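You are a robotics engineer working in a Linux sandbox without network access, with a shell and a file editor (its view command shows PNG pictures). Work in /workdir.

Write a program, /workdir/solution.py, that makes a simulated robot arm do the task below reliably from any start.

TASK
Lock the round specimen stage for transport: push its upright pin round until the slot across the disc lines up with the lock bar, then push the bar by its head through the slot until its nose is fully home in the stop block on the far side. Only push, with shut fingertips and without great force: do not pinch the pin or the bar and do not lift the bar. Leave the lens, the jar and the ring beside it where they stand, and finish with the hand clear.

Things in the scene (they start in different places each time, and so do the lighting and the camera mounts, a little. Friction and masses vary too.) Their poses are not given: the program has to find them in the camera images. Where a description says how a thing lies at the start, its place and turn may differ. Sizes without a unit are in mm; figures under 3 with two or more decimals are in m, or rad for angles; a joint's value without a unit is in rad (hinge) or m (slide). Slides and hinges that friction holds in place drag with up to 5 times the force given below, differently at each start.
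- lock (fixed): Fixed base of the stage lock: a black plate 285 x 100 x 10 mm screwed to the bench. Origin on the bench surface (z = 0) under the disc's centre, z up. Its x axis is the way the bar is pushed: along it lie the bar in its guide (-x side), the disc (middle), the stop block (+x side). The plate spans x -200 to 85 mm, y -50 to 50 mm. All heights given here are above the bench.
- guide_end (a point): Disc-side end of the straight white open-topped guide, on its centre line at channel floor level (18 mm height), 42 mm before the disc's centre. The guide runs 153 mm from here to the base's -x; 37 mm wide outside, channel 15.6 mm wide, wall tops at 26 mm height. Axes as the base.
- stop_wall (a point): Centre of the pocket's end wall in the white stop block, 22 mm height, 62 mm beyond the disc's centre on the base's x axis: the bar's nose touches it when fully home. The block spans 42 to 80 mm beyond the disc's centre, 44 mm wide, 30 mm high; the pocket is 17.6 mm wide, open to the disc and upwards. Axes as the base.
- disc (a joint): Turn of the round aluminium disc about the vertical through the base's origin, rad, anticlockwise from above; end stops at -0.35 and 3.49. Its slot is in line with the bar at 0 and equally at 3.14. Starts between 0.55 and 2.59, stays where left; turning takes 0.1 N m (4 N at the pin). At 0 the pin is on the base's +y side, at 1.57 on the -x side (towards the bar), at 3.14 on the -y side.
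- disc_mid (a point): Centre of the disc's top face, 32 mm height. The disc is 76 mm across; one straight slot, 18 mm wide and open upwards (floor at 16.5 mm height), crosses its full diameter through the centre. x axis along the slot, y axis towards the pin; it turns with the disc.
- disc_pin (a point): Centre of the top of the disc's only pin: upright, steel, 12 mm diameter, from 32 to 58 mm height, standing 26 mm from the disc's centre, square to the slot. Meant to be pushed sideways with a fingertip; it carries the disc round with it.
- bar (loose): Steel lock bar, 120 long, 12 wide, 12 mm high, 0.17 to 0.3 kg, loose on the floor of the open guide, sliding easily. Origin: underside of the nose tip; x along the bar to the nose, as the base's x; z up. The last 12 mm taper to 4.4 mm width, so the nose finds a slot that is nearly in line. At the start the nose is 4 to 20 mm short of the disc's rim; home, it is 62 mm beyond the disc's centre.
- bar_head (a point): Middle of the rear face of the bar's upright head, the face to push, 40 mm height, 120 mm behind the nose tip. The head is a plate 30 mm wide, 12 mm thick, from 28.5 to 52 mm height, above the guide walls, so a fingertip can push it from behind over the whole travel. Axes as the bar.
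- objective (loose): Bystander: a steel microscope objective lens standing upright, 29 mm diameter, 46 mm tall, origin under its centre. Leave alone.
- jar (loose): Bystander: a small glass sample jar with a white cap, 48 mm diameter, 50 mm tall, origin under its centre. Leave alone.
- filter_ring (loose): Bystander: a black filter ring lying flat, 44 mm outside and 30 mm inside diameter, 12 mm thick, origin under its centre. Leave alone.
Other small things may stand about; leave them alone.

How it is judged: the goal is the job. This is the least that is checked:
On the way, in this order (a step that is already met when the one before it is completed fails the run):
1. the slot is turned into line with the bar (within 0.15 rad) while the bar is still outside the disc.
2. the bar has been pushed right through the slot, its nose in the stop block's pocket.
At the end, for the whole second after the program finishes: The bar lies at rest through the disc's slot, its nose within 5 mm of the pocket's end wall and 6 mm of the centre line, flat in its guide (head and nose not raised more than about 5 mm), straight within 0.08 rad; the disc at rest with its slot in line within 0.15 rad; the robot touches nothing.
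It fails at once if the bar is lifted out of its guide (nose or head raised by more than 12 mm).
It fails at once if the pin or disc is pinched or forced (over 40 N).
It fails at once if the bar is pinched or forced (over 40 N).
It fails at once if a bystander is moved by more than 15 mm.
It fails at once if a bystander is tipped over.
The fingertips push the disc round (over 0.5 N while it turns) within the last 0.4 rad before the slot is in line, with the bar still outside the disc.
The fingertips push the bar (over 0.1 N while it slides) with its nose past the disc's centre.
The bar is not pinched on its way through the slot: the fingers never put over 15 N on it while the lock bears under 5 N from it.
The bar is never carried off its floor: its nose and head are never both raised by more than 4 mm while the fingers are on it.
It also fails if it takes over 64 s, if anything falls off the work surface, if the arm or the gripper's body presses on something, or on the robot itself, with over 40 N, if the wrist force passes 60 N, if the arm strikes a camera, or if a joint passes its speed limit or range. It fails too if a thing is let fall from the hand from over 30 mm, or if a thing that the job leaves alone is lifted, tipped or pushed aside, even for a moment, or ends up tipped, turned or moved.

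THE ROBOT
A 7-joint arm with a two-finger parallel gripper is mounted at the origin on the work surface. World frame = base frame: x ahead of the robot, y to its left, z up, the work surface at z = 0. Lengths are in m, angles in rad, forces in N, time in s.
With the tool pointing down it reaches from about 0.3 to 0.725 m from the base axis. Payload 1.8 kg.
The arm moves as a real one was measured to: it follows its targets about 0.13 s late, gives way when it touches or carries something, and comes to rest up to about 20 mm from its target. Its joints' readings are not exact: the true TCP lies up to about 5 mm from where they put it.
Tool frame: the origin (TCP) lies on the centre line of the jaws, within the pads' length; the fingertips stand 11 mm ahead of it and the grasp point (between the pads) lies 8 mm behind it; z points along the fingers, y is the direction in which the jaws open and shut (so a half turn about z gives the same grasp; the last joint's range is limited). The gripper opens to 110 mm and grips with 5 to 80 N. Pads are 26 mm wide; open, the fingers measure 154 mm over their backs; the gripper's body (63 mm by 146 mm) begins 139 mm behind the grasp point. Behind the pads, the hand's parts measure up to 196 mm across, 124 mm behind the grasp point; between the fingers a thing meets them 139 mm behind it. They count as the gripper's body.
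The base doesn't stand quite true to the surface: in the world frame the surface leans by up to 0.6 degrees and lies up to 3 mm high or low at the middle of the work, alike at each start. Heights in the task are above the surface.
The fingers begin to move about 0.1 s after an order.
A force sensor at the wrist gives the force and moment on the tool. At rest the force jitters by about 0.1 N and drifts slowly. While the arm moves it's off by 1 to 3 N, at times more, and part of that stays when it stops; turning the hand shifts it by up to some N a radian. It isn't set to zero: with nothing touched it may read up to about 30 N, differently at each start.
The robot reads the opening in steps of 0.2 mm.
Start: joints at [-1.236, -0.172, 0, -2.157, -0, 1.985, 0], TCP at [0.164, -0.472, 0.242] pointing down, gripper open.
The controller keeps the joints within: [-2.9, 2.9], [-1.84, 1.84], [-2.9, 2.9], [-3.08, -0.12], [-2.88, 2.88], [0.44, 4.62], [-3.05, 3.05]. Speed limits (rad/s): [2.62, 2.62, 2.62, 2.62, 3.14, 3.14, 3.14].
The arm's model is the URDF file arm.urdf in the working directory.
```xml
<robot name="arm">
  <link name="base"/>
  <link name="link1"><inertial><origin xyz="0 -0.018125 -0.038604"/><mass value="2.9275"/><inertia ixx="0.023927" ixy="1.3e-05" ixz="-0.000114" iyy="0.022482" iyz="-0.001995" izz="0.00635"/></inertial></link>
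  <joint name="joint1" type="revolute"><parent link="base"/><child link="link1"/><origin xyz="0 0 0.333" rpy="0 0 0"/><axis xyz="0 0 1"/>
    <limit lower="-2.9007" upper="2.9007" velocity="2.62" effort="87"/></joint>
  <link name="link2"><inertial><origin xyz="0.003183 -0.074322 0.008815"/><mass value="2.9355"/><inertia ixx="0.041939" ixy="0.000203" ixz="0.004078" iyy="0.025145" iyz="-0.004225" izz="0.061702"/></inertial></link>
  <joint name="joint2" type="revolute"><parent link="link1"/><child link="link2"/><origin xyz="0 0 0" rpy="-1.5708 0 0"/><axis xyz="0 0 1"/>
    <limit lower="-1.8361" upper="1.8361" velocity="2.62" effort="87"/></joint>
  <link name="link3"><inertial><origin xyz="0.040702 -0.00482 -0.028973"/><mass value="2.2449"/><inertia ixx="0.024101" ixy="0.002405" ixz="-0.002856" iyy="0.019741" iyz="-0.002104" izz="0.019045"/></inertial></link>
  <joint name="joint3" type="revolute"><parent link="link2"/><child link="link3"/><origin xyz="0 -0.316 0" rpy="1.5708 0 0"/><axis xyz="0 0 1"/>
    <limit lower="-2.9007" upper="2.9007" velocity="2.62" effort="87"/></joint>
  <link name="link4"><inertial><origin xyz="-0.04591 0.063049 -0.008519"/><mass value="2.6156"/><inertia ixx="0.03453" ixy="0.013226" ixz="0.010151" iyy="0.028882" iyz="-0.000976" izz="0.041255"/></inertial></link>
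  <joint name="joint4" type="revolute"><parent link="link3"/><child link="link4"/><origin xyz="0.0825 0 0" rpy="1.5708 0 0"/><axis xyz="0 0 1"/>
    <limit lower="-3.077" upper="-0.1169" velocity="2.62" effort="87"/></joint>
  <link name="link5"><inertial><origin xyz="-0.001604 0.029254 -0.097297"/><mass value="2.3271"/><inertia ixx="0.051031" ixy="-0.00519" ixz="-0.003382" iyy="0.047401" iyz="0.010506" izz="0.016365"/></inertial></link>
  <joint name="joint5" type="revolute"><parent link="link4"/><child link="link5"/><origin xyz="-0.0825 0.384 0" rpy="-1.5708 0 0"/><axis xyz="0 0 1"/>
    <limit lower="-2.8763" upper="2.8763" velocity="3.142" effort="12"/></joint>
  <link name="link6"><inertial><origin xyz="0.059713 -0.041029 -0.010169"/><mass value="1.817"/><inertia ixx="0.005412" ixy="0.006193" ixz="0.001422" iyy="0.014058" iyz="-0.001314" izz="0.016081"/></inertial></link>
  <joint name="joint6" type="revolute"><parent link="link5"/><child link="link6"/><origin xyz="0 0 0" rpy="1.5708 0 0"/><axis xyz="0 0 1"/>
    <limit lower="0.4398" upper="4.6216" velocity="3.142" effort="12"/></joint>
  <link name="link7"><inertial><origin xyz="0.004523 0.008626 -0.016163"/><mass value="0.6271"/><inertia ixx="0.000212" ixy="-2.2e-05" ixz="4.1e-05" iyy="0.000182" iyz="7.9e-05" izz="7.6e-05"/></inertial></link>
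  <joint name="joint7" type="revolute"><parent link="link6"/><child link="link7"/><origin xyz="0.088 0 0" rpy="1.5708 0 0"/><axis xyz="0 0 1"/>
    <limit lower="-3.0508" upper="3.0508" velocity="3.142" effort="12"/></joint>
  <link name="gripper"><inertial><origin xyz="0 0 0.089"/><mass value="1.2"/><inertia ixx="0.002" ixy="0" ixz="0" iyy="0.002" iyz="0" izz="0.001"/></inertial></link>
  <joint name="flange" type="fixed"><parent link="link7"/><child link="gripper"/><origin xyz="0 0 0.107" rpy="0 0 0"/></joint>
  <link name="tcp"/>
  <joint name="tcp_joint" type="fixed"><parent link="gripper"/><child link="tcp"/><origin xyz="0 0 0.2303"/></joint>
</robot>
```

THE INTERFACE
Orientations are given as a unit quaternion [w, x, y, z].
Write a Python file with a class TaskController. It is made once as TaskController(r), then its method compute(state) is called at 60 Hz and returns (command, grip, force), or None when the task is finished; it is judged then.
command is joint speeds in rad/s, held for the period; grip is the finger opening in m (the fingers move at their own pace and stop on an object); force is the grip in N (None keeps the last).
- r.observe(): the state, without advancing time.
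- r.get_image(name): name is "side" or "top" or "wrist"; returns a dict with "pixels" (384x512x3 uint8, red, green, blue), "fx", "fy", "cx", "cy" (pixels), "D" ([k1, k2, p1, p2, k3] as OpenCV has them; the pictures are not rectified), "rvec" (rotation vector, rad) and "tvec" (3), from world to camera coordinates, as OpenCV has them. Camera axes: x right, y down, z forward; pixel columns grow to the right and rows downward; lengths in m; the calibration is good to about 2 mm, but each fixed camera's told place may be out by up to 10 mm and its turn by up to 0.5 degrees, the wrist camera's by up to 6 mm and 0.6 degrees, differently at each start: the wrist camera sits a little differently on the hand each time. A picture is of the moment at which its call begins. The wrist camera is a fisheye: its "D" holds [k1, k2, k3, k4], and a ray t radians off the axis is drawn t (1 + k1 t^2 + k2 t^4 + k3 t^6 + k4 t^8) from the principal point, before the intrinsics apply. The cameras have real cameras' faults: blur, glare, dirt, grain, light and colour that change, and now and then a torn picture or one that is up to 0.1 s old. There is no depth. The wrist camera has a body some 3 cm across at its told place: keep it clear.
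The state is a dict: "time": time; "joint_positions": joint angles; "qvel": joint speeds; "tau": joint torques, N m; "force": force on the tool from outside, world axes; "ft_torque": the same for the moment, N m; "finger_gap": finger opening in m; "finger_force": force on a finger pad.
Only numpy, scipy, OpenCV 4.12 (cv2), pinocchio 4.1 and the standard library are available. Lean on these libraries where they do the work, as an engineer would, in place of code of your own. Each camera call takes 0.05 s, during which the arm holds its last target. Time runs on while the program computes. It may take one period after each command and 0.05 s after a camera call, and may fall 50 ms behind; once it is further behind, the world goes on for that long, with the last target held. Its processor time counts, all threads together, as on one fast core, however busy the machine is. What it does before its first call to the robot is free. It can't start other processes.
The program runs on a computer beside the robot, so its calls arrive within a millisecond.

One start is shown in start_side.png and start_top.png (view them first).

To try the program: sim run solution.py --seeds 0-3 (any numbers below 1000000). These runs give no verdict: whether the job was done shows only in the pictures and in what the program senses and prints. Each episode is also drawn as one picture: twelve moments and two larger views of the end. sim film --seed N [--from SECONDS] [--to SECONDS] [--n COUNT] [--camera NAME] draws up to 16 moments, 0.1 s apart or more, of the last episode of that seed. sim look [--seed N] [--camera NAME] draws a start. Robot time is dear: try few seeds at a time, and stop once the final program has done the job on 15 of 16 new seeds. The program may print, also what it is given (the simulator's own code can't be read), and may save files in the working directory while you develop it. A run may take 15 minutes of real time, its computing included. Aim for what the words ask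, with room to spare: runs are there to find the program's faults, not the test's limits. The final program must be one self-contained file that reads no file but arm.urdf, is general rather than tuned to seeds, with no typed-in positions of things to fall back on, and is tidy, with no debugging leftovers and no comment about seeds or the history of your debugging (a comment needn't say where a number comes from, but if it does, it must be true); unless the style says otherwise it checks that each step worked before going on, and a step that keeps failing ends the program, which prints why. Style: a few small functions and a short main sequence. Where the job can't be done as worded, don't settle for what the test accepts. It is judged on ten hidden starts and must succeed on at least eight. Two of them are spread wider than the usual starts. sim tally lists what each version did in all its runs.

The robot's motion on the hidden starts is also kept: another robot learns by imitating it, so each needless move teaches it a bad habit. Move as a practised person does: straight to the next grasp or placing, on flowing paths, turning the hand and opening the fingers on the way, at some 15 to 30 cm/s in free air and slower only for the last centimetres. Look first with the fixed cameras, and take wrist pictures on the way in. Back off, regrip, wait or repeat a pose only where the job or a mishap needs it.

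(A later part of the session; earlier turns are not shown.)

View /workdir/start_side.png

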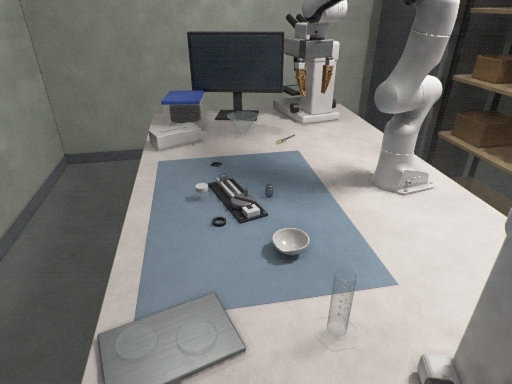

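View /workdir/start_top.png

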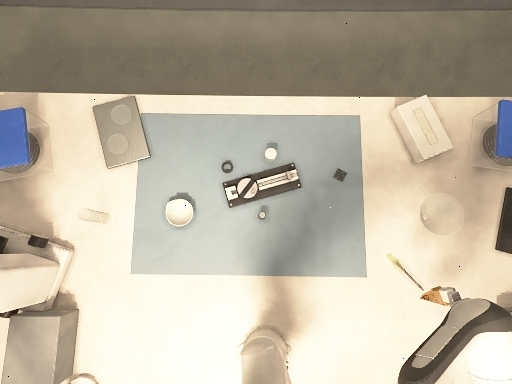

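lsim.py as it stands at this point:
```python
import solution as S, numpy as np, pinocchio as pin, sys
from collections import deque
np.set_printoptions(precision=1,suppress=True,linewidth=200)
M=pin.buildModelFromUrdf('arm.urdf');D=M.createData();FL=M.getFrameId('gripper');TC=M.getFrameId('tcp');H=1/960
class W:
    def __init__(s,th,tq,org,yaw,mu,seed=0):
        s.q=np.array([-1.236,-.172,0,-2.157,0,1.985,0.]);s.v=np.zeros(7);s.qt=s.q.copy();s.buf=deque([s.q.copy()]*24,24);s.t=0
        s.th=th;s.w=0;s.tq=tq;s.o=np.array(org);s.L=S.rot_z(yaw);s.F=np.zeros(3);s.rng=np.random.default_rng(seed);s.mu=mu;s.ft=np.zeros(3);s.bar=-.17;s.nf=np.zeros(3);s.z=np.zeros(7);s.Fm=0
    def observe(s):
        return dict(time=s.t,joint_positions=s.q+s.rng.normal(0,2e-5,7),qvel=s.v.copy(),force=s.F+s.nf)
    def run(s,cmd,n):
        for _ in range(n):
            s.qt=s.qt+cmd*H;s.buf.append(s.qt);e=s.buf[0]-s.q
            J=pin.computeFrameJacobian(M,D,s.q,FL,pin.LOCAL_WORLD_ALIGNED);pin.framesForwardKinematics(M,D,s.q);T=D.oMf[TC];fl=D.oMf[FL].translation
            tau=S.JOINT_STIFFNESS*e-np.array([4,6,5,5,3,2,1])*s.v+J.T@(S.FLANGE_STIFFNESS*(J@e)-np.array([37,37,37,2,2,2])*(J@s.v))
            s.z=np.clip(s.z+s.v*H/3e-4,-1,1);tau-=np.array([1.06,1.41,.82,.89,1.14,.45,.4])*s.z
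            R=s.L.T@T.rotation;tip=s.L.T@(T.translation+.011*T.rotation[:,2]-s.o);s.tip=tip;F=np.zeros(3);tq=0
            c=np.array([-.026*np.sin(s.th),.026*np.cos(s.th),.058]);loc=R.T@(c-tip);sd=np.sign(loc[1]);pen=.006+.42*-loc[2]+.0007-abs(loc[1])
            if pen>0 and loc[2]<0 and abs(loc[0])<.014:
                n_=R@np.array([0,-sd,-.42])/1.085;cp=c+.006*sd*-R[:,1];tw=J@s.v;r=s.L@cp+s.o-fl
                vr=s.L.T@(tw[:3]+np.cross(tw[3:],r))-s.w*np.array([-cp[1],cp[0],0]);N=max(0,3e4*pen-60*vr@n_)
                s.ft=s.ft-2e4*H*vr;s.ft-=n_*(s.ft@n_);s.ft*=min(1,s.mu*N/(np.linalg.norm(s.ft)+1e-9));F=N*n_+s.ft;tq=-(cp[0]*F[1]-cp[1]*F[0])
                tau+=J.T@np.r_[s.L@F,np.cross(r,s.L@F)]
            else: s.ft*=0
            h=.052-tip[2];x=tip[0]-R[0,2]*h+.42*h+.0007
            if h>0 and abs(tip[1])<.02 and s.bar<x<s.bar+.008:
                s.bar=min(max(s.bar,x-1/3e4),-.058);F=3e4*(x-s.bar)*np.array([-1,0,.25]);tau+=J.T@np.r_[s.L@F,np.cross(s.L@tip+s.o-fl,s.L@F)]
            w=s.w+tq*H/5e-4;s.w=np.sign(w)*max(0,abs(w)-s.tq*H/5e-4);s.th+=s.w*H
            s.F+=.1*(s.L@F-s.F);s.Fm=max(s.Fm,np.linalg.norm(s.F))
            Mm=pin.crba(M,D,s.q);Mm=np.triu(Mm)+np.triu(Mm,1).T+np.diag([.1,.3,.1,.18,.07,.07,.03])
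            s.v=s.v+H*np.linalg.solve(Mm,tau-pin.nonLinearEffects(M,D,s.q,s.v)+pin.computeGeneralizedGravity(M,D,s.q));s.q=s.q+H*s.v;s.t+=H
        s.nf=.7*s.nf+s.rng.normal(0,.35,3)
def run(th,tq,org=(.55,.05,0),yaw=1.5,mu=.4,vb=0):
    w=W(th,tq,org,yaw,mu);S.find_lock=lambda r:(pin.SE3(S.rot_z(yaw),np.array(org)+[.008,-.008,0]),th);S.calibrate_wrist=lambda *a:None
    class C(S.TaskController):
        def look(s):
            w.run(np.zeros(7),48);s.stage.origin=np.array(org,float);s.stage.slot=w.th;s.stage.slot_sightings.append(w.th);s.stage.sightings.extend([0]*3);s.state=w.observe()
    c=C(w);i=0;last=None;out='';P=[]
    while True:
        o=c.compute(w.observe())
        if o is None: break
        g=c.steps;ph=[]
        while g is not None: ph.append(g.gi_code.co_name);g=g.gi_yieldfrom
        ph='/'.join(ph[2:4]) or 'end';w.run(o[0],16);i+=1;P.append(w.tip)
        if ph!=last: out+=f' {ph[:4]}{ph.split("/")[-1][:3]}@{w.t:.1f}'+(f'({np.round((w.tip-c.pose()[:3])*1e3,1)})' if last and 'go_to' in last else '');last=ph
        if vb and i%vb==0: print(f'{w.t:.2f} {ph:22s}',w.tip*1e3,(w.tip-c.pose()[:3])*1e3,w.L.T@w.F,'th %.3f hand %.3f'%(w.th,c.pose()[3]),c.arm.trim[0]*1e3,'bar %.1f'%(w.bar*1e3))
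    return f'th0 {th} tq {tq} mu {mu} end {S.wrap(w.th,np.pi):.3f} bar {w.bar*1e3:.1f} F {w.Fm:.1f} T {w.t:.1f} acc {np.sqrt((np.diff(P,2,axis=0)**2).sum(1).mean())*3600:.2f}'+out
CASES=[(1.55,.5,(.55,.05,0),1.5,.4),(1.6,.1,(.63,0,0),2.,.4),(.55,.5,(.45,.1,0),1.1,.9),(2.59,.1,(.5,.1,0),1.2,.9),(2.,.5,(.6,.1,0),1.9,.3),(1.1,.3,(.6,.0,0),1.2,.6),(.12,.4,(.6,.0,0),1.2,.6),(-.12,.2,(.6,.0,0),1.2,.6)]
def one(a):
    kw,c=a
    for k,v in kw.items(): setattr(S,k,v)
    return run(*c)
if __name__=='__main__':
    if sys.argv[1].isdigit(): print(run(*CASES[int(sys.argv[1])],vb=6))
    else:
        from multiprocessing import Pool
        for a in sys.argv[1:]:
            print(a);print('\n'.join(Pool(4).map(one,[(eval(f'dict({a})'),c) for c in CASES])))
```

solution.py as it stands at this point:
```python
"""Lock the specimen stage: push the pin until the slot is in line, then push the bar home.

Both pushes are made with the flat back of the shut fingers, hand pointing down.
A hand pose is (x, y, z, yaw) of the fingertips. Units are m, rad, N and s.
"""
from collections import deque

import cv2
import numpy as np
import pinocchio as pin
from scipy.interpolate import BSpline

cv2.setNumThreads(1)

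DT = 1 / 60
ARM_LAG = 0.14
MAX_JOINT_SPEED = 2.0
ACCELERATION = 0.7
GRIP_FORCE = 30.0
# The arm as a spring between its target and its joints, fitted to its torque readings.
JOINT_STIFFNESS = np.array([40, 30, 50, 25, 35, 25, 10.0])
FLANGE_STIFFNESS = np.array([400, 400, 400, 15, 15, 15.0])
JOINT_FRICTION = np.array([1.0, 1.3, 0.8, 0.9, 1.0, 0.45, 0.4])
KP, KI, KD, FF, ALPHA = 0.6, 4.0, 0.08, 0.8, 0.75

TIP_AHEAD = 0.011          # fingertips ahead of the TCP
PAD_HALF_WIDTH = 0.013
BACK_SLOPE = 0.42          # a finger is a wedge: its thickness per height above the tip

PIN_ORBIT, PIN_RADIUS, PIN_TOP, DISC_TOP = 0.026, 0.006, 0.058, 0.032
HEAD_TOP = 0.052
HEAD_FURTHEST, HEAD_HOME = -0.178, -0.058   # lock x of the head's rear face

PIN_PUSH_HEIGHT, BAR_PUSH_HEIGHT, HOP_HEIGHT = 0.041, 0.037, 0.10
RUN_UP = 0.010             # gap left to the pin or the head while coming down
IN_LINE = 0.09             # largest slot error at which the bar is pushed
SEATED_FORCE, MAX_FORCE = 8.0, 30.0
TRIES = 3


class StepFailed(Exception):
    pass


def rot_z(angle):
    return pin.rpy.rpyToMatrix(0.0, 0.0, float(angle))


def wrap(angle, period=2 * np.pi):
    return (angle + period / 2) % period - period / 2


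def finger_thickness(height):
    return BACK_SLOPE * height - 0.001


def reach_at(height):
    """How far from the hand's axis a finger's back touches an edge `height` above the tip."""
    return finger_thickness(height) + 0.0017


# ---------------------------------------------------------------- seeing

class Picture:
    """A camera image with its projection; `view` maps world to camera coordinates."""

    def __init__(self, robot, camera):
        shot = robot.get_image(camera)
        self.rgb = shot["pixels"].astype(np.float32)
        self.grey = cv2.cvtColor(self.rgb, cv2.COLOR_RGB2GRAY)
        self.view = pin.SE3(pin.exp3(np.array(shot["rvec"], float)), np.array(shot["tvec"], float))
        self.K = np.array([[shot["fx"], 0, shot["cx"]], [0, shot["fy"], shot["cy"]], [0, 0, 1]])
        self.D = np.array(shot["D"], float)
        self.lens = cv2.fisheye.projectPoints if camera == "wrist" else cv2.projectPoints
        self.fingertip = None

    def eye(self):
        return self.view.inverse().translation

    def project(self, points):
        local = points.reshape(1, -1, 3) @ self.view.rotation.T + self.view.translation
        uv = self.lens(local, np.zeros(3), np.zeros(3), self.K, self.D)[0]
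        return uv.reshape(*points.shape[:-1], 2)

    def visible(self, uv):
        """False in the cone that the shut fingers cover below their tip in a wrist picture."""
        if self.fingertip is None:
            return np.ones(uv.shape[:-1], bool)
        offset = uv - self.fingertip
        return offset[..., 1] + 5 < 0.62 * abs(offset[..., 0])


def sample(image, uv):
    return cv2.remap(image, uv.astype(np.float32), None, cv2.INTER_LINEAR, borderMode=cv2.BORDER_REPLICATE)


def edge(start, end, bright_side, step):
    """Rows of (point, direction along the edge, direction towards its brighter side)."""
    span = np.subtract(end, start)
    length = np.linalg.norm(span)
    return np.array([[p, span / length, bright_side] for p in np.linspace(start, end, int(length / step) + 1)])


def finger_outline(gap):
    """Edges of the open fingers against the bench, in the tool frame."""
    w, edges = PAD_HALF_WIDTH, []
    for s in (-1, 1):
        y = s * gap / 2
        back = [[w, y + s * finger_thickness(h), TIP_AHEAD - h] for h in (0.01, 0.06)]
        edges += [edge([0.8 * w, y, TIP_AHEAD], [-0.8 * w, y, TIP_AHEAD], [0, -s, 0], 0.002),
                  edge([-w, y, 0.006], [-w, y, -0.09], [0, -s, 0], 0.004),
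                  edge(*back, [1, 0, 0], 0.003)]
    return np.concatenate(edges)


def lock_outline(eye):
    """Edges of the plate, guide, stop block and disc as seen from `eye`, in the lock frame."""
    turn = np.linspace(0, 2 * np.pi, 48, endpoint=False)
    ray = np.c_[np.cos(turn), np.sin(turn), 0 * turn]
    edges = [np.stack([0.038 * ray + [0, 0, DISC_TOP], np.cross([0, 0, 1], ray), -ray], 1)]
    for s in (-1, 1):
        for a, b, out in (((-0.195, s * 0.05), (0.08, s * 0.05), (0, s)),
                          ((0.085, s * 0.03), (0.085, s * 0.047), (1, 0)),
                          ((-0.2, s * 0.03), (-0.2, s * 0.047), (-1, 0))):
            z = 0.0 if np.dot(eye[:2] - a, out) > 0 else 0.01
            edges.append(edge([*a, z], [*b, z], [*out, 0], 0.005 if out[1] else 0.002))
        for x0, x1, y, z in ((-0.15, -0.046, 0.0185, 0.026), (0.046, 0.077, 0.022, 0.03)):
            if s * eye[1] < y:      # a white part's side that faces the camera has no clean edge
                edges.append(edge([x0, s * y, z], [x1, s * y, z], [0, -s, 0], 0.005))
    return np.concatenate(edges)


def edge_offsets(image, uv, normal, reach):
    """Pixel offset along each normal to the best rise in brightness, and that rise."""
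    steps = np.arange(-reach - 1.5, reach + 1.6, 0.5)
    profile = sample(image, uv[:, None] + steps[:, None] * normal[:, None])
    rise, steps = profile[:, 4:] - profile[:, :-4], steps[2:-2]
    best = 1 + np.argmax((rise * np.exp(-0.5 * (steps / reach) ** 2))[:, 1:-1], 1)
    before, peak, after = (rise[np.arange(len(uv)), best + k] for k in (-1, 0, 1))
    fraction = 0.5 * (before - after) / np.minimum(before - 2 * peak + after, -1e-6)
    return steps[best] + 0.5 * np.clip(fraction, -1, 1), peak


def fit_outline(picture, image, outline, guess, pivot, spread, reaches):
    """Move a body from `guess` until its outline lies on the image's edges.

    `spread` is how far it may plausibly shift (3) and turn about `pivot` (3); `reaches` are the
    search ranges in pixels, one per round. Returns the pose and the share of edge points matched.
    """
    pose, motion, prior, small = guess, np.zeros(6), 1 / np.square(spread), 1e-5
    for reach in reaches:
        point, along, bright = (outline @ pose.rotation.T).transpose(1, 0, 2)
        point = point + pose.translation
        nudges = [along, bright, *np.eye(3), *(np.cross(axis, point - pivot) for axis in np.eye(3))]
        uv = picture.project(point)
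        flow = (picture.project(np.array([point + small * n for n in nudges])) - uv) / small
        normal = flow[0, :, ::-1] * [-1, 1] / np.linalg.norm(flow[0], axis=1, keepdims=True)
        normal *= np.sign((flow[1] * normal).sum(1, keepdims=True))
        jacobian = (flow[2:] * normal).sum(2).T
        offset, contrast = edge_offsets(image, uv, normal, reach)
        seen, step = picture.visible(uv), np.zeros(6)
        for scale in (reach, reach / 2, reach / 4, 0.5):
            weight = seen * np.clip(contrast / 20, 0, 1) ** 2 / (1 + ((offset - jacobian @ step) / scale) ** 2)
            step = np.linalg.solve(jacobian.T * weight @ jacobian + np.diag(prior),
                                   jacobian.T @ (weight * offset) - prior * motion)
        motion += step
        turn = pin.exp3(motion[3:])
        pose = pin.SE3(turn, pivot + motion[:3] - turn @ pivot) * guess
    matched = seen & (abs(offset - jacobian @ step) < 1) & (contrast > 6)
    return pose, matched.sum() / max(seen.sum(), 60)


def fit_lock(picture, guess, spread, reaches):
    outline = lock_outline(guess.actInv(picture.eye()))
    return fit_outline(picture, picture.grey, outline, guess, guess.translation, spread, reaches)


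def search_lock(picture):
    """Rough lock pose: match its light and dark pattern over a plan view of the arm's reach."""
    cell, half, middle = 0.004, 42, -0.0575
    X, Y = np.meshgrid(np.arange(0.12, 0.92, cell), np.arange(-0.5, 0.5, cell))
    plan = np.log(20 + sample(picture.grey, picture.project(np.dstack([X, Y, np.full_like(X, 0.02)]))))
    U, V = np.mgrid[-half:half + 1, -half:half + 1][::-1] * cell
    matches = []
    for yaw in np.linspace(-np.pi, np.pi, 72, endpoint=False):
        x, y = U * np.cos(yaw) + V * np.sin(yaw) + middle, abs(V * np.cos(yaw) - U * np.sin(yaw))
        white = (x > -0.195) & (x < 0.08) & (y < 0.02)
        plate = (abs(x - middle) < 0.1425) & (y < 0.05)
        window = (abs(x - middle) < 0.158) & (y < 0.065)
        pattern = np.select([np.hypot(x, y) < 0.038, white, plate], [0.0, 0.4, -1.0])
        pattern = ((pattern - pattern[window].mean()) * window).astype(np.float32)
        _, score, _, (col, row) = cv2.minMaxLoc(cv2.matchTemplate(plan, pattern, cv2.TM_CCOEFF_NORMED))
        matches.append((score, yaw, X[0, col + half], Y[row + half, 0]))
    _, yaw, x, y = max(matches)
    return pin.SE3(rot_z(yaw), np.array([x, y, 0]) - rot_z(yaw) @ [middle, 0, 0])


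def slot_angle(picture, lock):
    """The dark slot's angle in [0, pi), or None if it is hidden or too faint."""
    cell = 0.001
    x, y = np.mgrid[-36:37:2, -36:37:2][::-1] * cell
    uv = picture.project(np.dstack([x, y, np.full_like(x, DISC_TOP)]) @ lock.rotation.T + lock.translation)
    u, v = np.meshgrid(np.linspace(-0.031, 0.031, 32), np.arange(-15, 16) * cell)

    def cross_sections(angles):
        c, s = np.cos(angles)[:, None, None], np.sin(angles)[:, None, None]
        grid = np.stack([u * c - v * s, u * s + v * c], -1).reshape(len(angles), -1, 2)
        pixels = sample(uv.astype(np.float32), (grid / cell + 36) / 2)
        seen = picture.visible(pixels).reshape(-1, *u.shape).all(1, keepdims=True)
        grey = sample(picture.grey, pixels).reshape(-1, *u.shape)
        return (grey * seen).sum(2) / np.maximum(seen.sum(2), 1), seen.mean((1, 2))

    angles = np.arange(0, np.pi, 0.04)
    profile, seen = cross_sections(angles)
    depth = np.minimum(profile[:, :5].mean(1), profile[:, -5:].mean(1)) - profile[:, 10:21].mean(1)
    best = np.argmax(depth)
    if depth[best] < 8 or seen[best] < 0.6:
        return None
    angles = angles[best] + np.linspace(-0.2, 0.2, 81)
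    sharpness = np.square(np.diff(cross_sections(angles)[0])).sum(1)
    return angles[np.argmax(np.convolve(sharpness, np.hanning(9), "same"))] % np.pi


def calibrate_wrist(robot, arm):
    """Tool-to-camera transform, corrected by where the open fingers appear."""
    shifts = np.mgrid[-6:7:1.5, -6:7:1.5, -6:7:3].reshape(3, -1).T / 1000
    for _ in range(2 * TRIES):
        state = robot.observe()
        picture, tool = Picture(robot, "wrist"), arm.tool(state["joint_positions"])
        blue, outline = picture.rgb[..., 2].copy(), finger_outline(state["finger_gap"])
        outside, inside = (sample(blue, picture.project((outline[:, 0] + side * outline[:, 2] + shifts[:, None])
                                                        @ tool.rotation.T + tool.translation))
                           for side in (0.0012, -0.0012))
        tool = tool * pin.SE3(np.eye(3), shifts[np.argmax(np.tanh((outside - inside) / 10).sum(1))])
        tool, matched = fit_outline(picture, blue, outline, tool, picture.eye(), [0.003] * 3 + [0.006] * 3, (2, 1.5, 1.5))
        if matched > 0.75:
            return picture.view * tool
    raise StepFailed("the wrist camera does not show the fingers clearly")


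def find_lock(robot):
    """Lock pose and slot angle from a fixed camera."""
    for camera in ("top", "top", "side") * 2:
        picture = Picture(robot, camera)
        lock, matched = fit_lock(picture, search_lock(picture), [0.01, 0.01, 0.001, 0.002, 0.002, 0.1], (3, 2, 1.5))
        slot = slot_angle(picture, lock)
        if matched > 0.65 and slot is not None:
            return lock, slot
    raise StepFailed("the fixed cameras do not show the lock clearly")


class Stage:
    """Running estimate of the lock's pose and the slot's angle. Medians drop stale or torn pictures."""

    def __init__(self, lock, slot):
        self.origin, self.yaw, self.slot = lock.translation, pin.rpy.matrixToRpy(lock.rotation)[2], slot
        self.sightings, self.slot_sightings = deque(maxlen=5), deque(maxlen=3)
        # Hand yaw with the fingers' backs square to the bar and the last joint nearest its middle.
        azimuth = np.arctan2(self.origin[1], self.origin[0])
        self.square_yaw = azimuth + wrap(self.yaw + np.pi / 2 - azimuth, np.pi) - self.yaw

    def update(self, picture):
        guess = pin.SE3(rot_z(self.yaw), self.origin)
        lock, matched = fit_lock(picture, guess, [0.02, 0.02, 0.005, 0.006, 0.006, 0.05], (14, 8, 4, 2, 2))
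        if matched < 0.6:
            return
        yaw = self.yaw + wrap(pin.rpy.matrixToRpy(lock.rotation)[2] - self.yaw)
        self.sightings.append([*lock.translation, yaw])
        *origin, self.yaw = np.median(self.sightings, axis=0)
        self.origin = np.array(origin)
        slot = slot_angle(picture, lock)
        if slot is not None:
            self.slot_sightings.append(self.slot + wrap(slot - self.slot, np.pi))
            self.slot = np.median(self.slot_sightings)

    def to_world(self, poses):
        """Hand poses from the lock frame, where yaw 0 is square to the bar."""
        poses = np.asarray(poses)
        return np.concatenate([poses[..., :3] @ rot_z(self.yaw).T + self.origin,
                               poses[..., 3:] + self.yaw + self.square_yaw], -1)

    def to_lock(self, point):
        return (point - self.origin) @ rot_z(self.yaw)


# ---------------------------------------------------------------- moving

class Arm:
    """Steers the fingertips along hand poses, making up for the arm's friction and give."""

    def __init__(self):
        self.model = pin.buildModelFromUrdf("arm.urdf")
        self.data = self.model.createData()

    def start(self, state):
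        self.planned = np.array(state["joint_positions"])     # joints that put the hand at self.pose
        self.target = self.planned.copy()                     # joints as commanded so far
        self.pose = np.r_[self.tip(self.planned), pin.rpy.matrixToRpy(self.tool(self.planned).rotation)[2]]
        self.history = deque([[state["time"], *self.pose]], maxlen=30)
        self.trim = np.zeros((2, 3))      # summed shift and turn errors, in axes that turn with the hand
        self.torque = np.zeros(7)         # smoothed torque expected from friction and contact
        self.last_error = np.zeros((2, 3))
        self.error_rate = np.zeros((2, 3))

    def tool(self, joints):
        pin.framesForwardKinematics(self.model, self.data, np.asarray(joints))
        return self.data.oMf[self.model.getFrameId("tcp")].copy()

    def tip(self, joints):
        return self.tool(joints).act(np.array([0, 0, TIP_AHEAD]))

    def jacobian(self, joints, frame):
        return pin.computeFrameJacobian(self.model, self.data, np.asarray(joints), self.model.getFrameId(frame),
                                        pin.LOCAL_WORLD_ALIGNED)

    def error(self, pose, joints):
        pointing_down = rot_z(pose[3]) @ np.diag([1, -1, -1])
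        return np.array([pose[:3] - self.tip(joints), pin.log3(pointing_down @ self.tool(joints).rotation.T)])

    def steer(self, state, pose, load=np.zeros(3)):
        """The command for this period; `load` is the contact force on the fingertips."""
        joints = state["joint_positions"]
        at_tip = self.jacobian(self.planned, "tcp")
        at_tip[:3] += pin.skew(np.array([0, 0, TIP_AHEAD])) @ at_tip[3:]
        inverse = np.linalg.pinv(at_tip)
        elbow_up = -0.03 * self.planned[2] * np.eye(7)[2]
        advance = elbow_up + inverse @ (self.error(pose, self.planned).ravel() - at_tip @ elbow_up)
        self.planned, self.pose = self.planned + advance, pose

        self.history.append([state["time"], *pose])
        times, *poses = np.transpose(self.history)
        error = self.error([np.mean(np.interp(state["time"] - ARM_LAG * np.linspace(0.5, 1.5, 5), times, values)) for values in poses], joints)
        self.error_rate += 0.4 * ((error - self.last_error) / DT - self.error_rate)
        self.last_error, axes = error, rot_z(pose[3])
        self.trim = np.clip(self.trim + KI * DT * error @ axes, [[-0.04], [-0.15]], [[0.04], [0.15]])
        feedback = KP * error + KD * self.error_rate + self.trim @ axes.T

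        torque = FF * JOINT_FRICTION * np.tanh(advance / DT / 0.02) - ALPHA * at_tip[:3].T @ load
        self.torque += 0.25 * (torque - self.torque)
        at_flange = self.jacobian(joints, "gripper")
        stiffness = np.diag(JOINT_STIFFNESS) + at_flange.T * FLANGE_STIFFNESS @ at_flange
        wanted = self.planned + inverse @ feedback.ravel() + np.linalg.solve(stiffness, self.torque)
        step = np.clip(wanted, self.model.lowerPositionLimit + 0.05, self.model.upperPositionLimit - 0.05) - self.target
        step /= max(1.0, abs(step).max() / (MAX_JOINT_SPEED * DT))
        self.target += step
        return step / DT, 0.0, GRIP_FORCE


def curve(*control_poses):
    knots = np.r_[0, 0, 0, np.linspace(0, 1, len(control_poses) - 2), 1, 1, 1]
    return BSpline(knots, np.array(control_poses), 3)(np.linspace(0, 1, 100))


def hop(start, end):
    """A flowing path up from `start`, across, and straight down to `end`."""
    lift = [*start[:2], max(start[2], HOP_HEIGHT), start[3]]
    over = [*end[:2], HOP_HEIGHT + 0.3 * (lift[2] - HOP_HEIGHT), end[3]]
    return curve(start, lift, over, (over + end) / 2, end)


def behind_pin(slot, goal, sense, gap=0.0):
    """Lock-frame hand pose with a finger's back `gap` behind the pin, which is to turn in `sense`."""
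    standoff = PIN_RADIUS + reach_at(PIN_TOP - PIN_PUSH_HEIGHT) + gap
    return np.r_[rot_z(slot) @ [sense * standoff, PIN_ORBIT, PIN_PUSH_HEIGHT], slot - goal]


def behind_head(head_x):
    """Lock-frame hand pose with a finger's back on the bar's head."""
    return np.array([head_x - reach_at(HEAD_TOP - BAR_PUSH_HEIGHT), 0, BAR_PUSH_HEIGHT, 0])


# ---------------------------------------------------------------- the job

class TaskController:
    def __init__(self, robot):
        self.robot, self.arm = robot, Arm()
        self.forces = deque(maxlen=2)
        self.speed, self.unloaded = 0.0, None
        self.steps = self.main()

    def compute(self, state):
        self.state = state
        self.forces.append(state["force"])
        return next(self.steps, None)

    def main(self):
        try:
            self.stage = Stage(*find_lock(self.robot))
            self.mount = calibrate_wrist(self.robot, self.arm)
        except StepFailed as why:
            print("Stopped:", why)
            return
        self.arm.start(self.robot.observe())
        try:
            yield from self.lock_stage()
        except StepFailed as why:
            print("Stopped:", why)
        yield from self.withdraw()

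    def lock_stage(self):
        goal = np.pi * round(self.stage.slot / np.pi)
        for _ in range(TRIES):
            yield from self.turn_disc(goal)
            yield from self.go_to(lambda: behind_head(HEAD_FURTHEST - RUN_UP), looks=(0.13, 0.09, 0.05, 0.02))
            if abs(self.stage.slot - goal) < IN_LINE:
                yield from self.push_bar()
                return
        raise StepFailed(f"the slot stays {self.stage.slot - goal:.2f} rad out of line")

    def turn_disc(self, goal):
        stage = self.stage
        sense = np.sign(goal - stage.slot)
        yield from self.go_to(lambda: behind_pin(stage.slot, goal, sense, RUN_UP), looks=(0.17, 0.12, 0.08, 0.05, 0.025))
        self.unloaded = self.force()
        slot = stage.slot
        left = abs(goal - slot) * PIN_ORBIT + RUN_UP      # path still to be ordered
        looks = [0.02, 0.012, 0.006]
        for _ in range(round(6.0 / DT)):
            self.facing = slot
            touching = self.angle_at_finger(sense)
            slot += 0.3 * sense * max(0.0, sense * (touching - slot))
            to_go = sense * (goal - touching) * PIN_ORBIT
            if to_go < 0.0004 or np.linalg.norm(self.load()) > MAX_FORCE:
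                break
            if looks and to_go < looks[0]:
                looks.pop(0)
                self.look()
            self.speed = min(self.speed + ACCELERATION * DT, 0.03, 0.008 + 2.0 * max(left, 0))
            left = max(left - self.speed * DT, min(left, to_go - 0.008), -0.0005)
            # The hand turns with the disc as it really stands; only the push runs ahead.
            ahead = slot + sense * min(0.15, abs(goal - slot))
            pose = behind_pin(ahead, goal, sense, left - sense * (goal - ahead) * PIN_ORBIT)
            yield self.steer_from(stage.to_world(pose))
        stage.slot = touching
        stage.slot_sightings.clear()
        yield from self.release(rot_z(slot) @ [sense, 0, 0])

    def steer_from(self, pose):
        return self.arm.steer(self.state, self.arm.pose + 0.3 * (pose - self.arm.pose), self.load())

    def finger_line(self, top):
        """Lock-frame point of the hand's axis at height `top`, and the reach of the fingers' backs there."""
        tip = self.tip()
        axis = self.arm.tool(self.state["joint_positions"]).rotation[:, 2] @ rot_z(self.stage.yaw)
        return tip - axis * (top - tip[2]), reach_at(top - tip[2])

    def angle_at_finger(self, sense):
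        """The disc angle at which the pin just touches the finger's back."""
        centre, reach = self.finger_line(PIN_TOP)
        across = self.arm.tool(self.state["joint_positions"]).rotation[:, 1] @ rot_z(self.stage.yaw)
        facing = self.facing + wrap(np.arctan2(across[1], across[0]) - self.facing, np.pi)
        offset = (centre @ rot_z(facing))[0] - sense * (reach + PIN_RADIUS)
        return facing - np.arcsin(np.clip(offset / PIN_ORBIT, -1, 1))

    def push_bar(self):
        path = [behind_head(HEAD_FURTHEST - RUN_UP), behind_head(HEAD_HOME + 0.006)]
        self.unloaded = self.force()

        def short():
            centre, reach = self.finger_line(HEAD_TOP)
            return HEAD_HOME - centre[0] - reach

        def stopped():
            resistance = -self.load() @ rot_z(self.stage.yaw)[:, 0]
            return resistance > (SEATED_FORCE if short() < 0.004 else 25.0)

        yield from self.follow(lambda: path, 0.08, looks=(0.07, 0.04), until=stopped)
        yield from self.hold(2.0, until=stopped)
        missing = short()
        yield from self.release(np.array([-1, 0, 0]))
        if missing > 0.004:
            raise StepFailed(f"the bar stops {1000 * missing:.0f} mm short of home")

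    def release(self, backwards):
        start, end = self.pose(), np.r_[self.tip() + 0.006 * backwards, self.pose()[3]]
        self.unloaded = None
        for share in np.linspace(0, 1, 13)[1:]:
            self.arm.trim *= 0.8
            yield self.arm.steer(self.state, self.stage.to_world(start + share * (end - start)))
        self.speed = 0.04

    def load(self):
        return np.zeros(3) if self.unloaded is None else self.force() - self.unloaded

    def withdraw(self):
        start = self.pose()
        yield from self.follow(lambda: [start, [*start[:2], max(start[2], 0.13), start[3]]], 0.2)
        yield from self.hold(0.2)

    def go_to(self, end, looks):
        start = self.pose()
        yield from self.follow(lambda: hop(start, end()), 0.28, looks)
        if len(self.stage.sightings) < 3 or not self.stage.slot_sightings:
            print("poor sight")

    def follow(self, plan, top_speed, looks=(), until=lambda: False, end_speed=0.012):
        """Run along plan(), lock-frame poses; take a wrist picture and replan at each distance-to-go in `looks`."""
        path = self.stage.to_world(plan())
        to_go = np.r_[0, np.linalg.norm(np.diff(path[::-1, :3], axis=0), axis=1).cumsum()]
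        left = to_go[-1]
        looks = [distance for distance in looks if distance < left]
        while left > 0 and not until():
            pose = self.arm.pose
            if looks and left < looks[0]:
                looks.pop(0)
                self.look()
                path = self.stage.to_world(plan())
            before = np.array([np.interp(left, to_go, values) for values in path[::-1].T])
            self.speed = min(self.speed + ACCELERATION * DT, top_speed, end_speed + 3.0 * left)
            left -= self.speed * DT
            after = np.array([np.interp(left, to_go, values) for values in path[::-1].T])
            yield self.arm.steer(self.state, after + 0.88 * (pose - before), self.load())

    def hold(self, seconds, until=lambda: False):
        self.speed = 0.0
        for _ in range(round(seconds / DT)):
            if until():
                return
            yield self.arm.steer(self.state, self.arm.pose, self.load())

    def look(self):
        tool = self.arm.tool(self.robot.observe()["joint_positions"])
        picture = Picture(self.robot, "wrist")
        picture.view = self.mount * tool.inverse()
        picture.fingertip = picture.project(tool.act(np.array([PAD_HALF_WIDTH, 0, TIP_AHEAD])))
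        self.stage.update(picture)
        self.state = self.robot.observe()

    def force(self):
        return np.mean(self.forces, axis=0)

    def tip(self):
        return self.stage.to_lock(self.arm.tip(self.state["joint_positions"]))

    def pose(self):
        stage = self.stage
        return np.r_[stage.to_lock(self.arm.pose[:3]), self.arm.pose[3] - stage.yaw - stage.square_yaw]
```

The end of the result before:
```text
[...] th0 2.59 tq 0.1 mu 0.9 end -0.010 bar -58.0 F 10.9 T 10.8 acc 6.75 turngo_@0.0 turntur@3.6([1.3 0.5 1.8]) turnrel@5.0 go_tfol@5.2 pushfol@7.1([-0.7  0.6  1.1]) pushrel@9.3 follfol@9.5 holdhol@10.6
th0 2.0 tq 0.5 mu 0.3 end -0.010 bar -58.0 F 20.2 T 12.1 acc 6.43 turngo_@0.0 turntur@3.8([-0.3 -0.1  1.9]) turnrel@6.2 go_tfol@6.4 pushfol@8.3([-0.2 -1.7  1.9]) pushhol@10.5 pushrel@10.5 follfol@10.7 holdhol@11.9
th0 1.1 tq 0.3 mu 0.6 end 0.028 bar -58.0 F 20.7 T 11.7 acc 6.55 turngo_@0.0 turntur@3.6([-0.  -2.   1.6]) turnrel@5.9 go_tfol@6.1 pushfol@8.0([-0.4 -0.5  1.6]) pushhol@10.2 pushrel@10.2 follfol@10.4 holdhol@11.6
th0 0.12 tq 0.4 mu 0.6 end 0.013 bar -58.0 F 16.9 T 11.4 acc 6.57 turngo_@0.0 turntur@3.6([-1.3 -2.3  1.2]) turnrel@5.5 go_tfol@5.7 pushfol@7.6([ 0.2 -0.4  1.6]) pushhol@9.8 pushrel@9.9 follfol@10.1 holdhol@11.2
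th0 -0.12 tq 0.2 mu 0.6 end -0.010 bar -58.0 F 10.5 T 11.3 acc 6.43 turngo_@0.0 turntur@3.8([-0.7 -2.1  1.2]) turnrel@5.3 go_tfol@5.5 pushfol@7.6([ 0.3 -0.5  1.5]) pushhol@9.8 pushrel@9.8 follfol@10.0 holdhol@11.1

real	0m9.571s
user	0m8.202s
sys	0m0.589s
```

```bash
cd /workdir; python3 - <<'E'
s=open('solution.py').read()
s=s.replace('''        self.trim = np.clip(self.trim + KI * DT * error @ axes, [[-0.04], [-0.15]], [[0.04], [0.15]])
''','''        push = load @ axes[:, 1]
        growth = KI * DT * error @ axes
        if abs(push) > 3:       # sticking to what it pushes, the finger cannot correct sideways or in height
            growth[0, [0, 2]] = 0
        self.trim = np.clip(self.trim + growth, [[-0.04], [-0.15]], [[0.04], [0.15]])
        load = push * axes[:, 1] + [0, 0, BACK_SLOPE * abs(push)]
''')
s=s.replace("ahead = slot + sense * min(0.15, abs(goal - slot))","ahead = slot + sense * np.clip(sense * (goal - slot) - left / PIN_ORBIT, 0, 0.15)")
s=s.replace("0.08, looks=(0.07, 0.04), until","0.08, until").replace("looks = [0.02, 0.012, 0.006]","looks = [0.018, 0.012, 0.008, 0.004]")
open('solution.py','w').write(s)
s=open('lsim.py').read()
s=s.replace("P.append(w.tip)","P.append(w.tip) if w.t>.2 else 0").replace("np.sqrt((np.diff(P,2,axis=0)**2).sum(1).mean())","np.median(np.linalg.norm(np.diff(P,2,axis=0),axis=1))")
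open('lsim.py','w').write(s)
E
export OMP_NUM_THREADS=1 OPENBLAS_NUM_THREADS=1;  python3 lsim.py 0 | sed -n 34,62p; python3 lsim.py KP=.6 ALPHA=.85 KP=1.2,KI=6,KD=.15,ALPHA=.8 | cut -c1-200
```

```text
3.65 turn_disc/go_to        [-28.  -24.6  43. ] [-1.5 -1.3  2. ] [0. 0. 0.] th 1.550 hand 1.550 [-1.2 -0.5 -0.8] bar -170.0
3.75 turn_disc              [-28. -24.  42.] [-1.5 -2.1  1. ] [0. 0. 0.] th 1.550 hand 1.550 [-0.6 -0.1 -0.9] bar -170.0
3.85 turn_disc              [-27.6 -23.4  40.8] [-1.1 -4.4 -0.2] [0. 0. 0.] th 1.550 hand 1.550 [-0.   0.3 -1. ] bar -170.0
3.95 turn_disc              [-27.1 -21.8  39.5] [-0.8 -5.7 -1.5] [0. 0. 0.] th 1.550 hand 1.550 [ 0.3  0.9 -0.7] bar -170.0
4.05 turn_disc              [-26.8 -17.8  38.8] [-0.2 -4.8 -2.2] [0. 0. 0.] th 1.550 hand 1.524 [0.5 1.6 0.1] bar -170.0
4.15 turn_disc              [-26.5 -14.4  39.3] [ 1.1 -4.4 -1.7] [0. 0. 0.] th 1.550 hand 1.430 [0.6 2.  0.9] bar -170.0
4.25 turn_disc              [-27.4 -13.3  40.9] [ 0.1 -6.4 -0.1] [-0.1 -2.8  0.1] th 1.550 hand 1.402 [0.5 2.5 1.3] bar -170.0
4.35 turn_disc              [-27.9 -12.6  42.3] [-0.6 -7.3  1.3] [-0.4 -5.8  0.2] th 1.550 hand 1.398 [0.5 3.9 1.3] bar -170.0
4.45 turn_disc              [-28.1 -12.3  42.9] [-0.8 -7.3  1.9] [ -1.1 -10.2   0.3] th 1.550 hand 1.394 [0.5 6.2 1.3] bar -170.0
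4.55 turn_disc              [-28.1 -12.2  42.9] [-0.8 -7.3  1.9] [ -1.8 -13.7   2.4] th 1.550 hand 1.390 [0.5 8.9 1.3] bar -170.0
4.65 turn_disc              [-28.1 -12.1  42.8] [-0.8 -7.3  1.8] [ -2.6 -16.1   3.5] th 1.550 hand 1.385 [ 0.5 11.8  1.3] bar -170.0
4.75 turn_disc              [-28.1 -12.   42.8] [-0.8 -7.4  1.8] [ -3.3 -18.5   4.5] th 1.550 hand 1.381 [ 0.5 14.7  1.3] bar -170.0
4.85 turn_disc              [-28.2 -11.6  42.7] [-0.8 -7.2  1.7] [ -4.  -19.3   6.7] th 1.537 hand 1.375 [ 0.5 17.6  1.3] bar -170.0
4.95 turn_disc              [-28.5  -9.4  42.7] [-1.1 -6.2  1.7] [ -4.9 -19.1   6.9] th 1.457 hand 1.348 [ 0.5 20.1  1.3] bar -170.0
5.05 turn_disc              [-28.8  -5.9  42.7] [-1.4 -5.3  1.7] [ -6.2 -18.8   6.3] th 1.331 hand 1.267 [ 0.5 21.8  1.3] bar -170.0
5.15 turn_disc              [-28.8  -1.7  42.6] [-1.4 -4.2  1.6] [ -8.3 -18.2   6.3] th 1.176 hand 1.140 [ 0.5 22.6  1.3] bar -170.0
5.25 turn_disc              [-28.3   2.9  42.5] [-1.  -2.9  1.5] [-11.1 -16.9   7.2] th 1.008 hand 0.987 [ 0.5 22.7  1.3] bar -170.0
5.35 turn_disc              [-27.1   7.8  42.5] [-0.3 -1.6  1.5] [-13.5 -14.9   7.6] th 0.830 hand 0.817 [ 0.5 22.2  1.3] bar -170.0
5.50 turn_disc              [-25.2  13.3  42.5] [0.8 0.4 1.5] [-15.3 -12.4   7. ] th 0.630 hand 0.648 [ 0.5 21.2  1.3] bar -170.0
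5.60 turn_disc              [-24.   15.7  42.4] [ 0.5 -0.4  1.4] [-17.  -10.1   7.7] th 0.542 hand 0.503 [ 0.5 20.   1.3] bar -170.0
5.75 turn_disc              [-22.1  18.9  42.5] [0.4 0.  1.5] [-18.2  -7.5   7.9] th 0.422 hand 0.386 [ 0.5 18.9  1.3] bar -170.0
5.85 turn_disc              [-20.5  20.7  42.4] [ 0.1 -0.3  1.4] [-18.9  -5.7   8.1] th 0.337 hand 0.287 [ 0.5 17.9  1.3] bar -170.0
6.00 turn_disc              [-18.4  22.7  42.5] [0.4 0.1 1.5] [-19.1  -4.1   7.5] th 0.240 hand 0.206 [ 0.5 16.9  1.3] bar -170.0
6.10 turn_disc              [-17.5  23.6  42.4] [-0.2 -0.2  1.4] [-19.6  -2.6   7.8] th 0.200 hand 0.140 [ 0.5 16.   1.3] bar -170.0
6.25 turn_disc              [-15.2  25.1  42.4] [0.8 0.4 1.4] [-19.6  -1.3   8.1] th 0.107 hand 0.086 [ 0.5 15.3  1.3] bar -170.0
6.35 turn_disc              [-14.2  25.7  42.4] [0.7 0.3 1.4] [-19.5  -0.2   8.4] th 0.065 hand 0.042 [ 0.5 14.4  1.3] bar -170.0
6.45 turn_disc              [-14.1  26.   42.4] [-0.1  0.1  1.4] [-19.7   1.    9.3] th 0.062 hand 0.006 [ 0.5 13.8  1.3] bar -170.0
6.55 turn_disc              [-13.7  26.3  42.4] [-0.3  0.1  1.4] [-19.8   1.7   9.2] th 0.050 hand -0.016 [ 0.5 13.4  1.3] bar -170.0
6.65 turn_disc/release      [-13.4  26.6  42.4] [2.1 0.3 0.9] [-14.8   2.6   8.5] th 0.026 hand -0.018 [0.3 5.4 0.3] bar -170.0
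KP=.6
th0 1.55 tq 0.5 mu 0.4 end 0.026 bar -58.0 F 22.3 T 12.4 acc 0.15 turngo_@0.0 turntur@3.7([-1.6 -1.3  1.6]) turnrel@6.6 go_tfol@6.8 pushfol@8.7([-1.4 -1.3  1.8]) pushrel@10.8 follfol@11.0 holdhol@12.2
th0 1.6 tq 0.1 mu 0.4 end 0.001 bar -58.0 F 9.9 T 11.6 acc 0.18 turngo_@0.0 turntur@3.6([-1.4 -0.3  1.9]) turnrel@5.9 go_tfol@6.1 pushfol@8.0([-1.  -1.5  1.9]) pushhol@10.1 pushrel@10.1 follfol@10.3 h
th0 0.55 tq 0.5 mu 0.9 end 0.039 bar -58.0 F 25.1 T 10.8 acc 0.19 turngo_@0.0 turntur@3.5([ 0.5 -0.6  1.5]) turnrel@5.1 go_tfol@5.3 pushfol@7.2([-0.7 -0.5  1.2]) pushrel@9.2 follfol@9.4 holdhol@10.6
th0 2.59 tq 0.1 mu 0.9 end -0.009 bar -58.0 F 10.4 T 10.7 acc 0.20 turngo_@0.0 turntur@3.6([ 0.8 -0.5  1.8]) turnrel@5.0 go_tfol@5.2 pushfol@7.1([-0.7  0.6  1.1]) pushrel@9.2 follfol@9.4 holdhol@10.5
th0 2.0 tq 0.5 mu 0.3 end -0.010 bar -58.0 F 21.3 T 11.9 acc 0.18 turngo_@0.0 turntur@3.8([-1.3 -0.7  1.9]) turnrel@6.1 go_tfol@6.3 pushfol@8.3([-0.1 -1.8  1.9]) pushrel@10.4 follfol@10.6 holdhol@11.7
th0 1.1 tq 0.3 mu 0.6 end 0.015 bar -58.0 F 13.5 T 11.5 acc 0.17 turngo_@0.0 turntur@3.6([-1.  -1.4  1.6]) turnrel@5.7 go_tfol@5.9 pushfol@7.8([-0.1 -0.5  1.6]) pushhol@9.9 pushrel@10.0 follfol@10.2 h
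th0 0.12 tq 0.4 mu 0.6 end -0.001 bar -58.0 F 19.4 T 11.2 acc 0.17 turngo_@0.0 turntur@3.6([-1.3 -1.4  1.2]) turnrel@5.4 go_tfol@5.6 pushfol@7.5([ 0.2 -0.4  1.6]) pushhol@9.6 pushrel@9.7 follfol@9.9 h
th0 -0.12 tq 0.2 mu 0.6 end -0.015 bar -58.0 F 10.3 T 11.2 acc 0.16 turngo_@0.0 turntur@3.8([-0.6 -1.2  1.2]) turnrel@5.3 go_tfol@5.5 pushfol@7.6([ 0.3 -0.5  1.5]) pushhol@9.7 pushrel@9.7 follfol@9.9 
ALPHA=.85
th0 1.55 tq 0.5 mu 0.4 end 0.020 bar -58.0 F 22.7 T 12.2 acc 0.17 turngo_@0.0 turntur@3.7([-1.6 -1.3  1.6]) turnrel@6.4 go_tfol@6.6 pushfol@8.6([-1.3 -1.3  1.7]) pushrel@10.6 follfol@10.8 holdhol@12.0
th0 1.6 tq 0.1 mu 0.4 end 0.010 bar -58.0 F 9.6 T 11.6 acc 0.18 turngo_@0.0 turntur@3.6([-1.4 -0.3  1.9]) turnrel@5.9 go_tfol@6.1 pushfol@8.0([-0.9 -1.5  1.9]) pushrel@10.1 follfol@10.3 holdhol@11.4
th0 0.55 tq 0.5 mu 0.9 end 0.012 bar -58.0 F 25.4 T 10.7 acc 0.19 turngo_@0.0 turntur@3.5([ 0.5 -0.6  1.5]) turnrel@5.1 go_tfol@5.3 pushfol@7.2([-0.7 -0.5  1.2]) pushrel@9.2 follfol@9.4 holdhol@10.5
th0 2.59 tq 0.1 mu 0.9 end -0.004 bar -58.0 F 11.3 T 10.7 acc 0.20 turngo_@0.0 turntur@3.6([ 0.8 -0.5  1.8]) turnrel@4.9 go_tfol@5.1 pushfol@7.1([-0.7  0.6  1.1]) pushrel@9.1 follfol@9.3 holdhol@10.5
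th0 2.0 tq 0.5 mu 0.3 end -0.035 bar -58.0 F 21.7 T 11.6 acc 0.19 turngo_@0.0 turntur@3.8([-1.3 -0.7  1.9]) turnrel@5.9 go_tfol@6.1 pushfol@8.0([-0.2 -1.7  1.9]) pushrel@10.1 follfol@10.3 holdhol@11.4
th0 1.1 tq 0.3 mu 0.6 end 0.018 bar -58.0 F 13.9 T 11.4 acc 0.18 turngo_@0.0 turntur@3.6([-1.  -1.4  1.6]) turnrel@5.6 go_tfol@5.8 pushfol@7.7([ 0.  -0.5  1.6]) pushhol@9.8 pushrel@9.8 follfol@10.0 ho
th0 0.12 tq 0.4 mu 0.6 end 0.005 bar -58.0 F 19.3 T 10.9 acc 0.17 turngo_@0.0 turntur@3.6([-1.3 -1.4  1.2]) turnrel@5.2 go_tfol@5.4 pushfol@7.3([ 0.2 -0.4  1.6]) pushrel@9.4 follfol@9.6 holdhol@10.8
th0 -0.12 tq 0.2 mu 0.6 end 0.011 bar -58.0 F 10.5 T 11.1 acc 0.17 turngo_@0.0 turntur@3.8([-0.6 -1.2  1.2]) turnrel@5.2 go_tfol@5.4 pushfol@7.4([ 0.3 -0.5  1.5]) pushhol@9.5 pushrel@9.6 follfol@9.8 h
KP=1.2,KI=6,KD=.15,ALPHA=.8
th0 1.55 tq 0.5 mu 0.4 end 0.013 bar -58.0 F 22.3 T 12.0 acc 0.28 turngo_@0.0 turntur@3.7([-0.9 -0.9  1.6]) turnrel@6.3 go_tfol@6.5 pushfol@8.4([-0.6 -0.7  1.6]) pushrel@10.5 follfol@10.7 holdhol@11.8
th0 1.6 tq 0.1 mu 0.4 end -0.008 bar -58.0 F 10.1 T 11.5 acc 0.37 turngo_@0.0 turntur@3.6([-1.1 -0.3  1.9]) turnrel@5.8 go_tfol@6.0 pushfol@7.9([-0.7 -1.   2. ]) pushrel@10.0 follfol@10.2 holdhol@11.4
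th0 0.55 tq 0.5 mu 0.9 end -0.002 bar -58.0 F 26.3 T 10.6 acc 0.37 turngo_@0.0 turntur@3.5([ 0.3 -1.   1.6]) turnrel@4.9 go_tfol@5.1 pushfol@7.1([-0.2 -0.4  1.3]) pushrel@9.1 follfol@9.3 holdhol@10.4
th0 2.59 tq 0.1 mu 0.9 end -0.018 bar -58.0 F 11.9 T 10.8 acc 0.34 turngo_@0.0 turntur@3.6([ 0.4 -0.6  1.7]) turnrel@5.1 go_tfol@5.3 pushfol@7.2([-1.1 -0.1  1.3]) pushrel@9.2 follfol@9.4 holdhol@10.6
th0 2.0 tq 0.5 mu 0.3 end -0.001 bar -58.0 F 21.3 T 11.5 acc 0.37 turngo_@0.0 turntur@3.8([-0.9 -0.7  1.9]) turnrel@5.8 go_tfol@6.0 pushfol@7.9([-0.5 -1.2  1.8]) pushrel@10.0 follfol@10.2 holdhol@11.3
th0 1.1 tq 0.3 mu 0.6 end 0.013 bar -58.0 F 13.8 T 11.3 acc 0.31 turngo_@0.0 turntur@3.6([-0.5 -1.3  1.7]) turnrel@5.5 go_tfol@5.7 pushfol@7.6([-0.  -0.4  1.5]) pushrel@9.7 follfol@9.9 holdhol@11.1
th0 0.12 tq 0.4 mu 0.6 end 0.011 bar -58.0 F 19.4 T 10.8 acc 0.28 turngo_@0.0 turntur@3.6([-0.5 -0.8  1.2]) turnrel@5.1 go_tfol@5.3 pushfol@7.2([ 0.1 -0.3  1.5]) pushrel@9.3 follfol@9.5 holdhol@10.6
th0 -0.12 tq 0.2 mu 0.6 end -0.002 bar -58.0 F 10.6 T 11.0 acc 0.35 turngo_@0.0 turntur@3.8([-0.1 -0.4  1.1]) turnrel@5.1 go_tfol@5.3 pushfol@7.4([ 0.3 -0.5  1.5]) pushrel@9.4 follfol@9.6 holdhol@10.8
```

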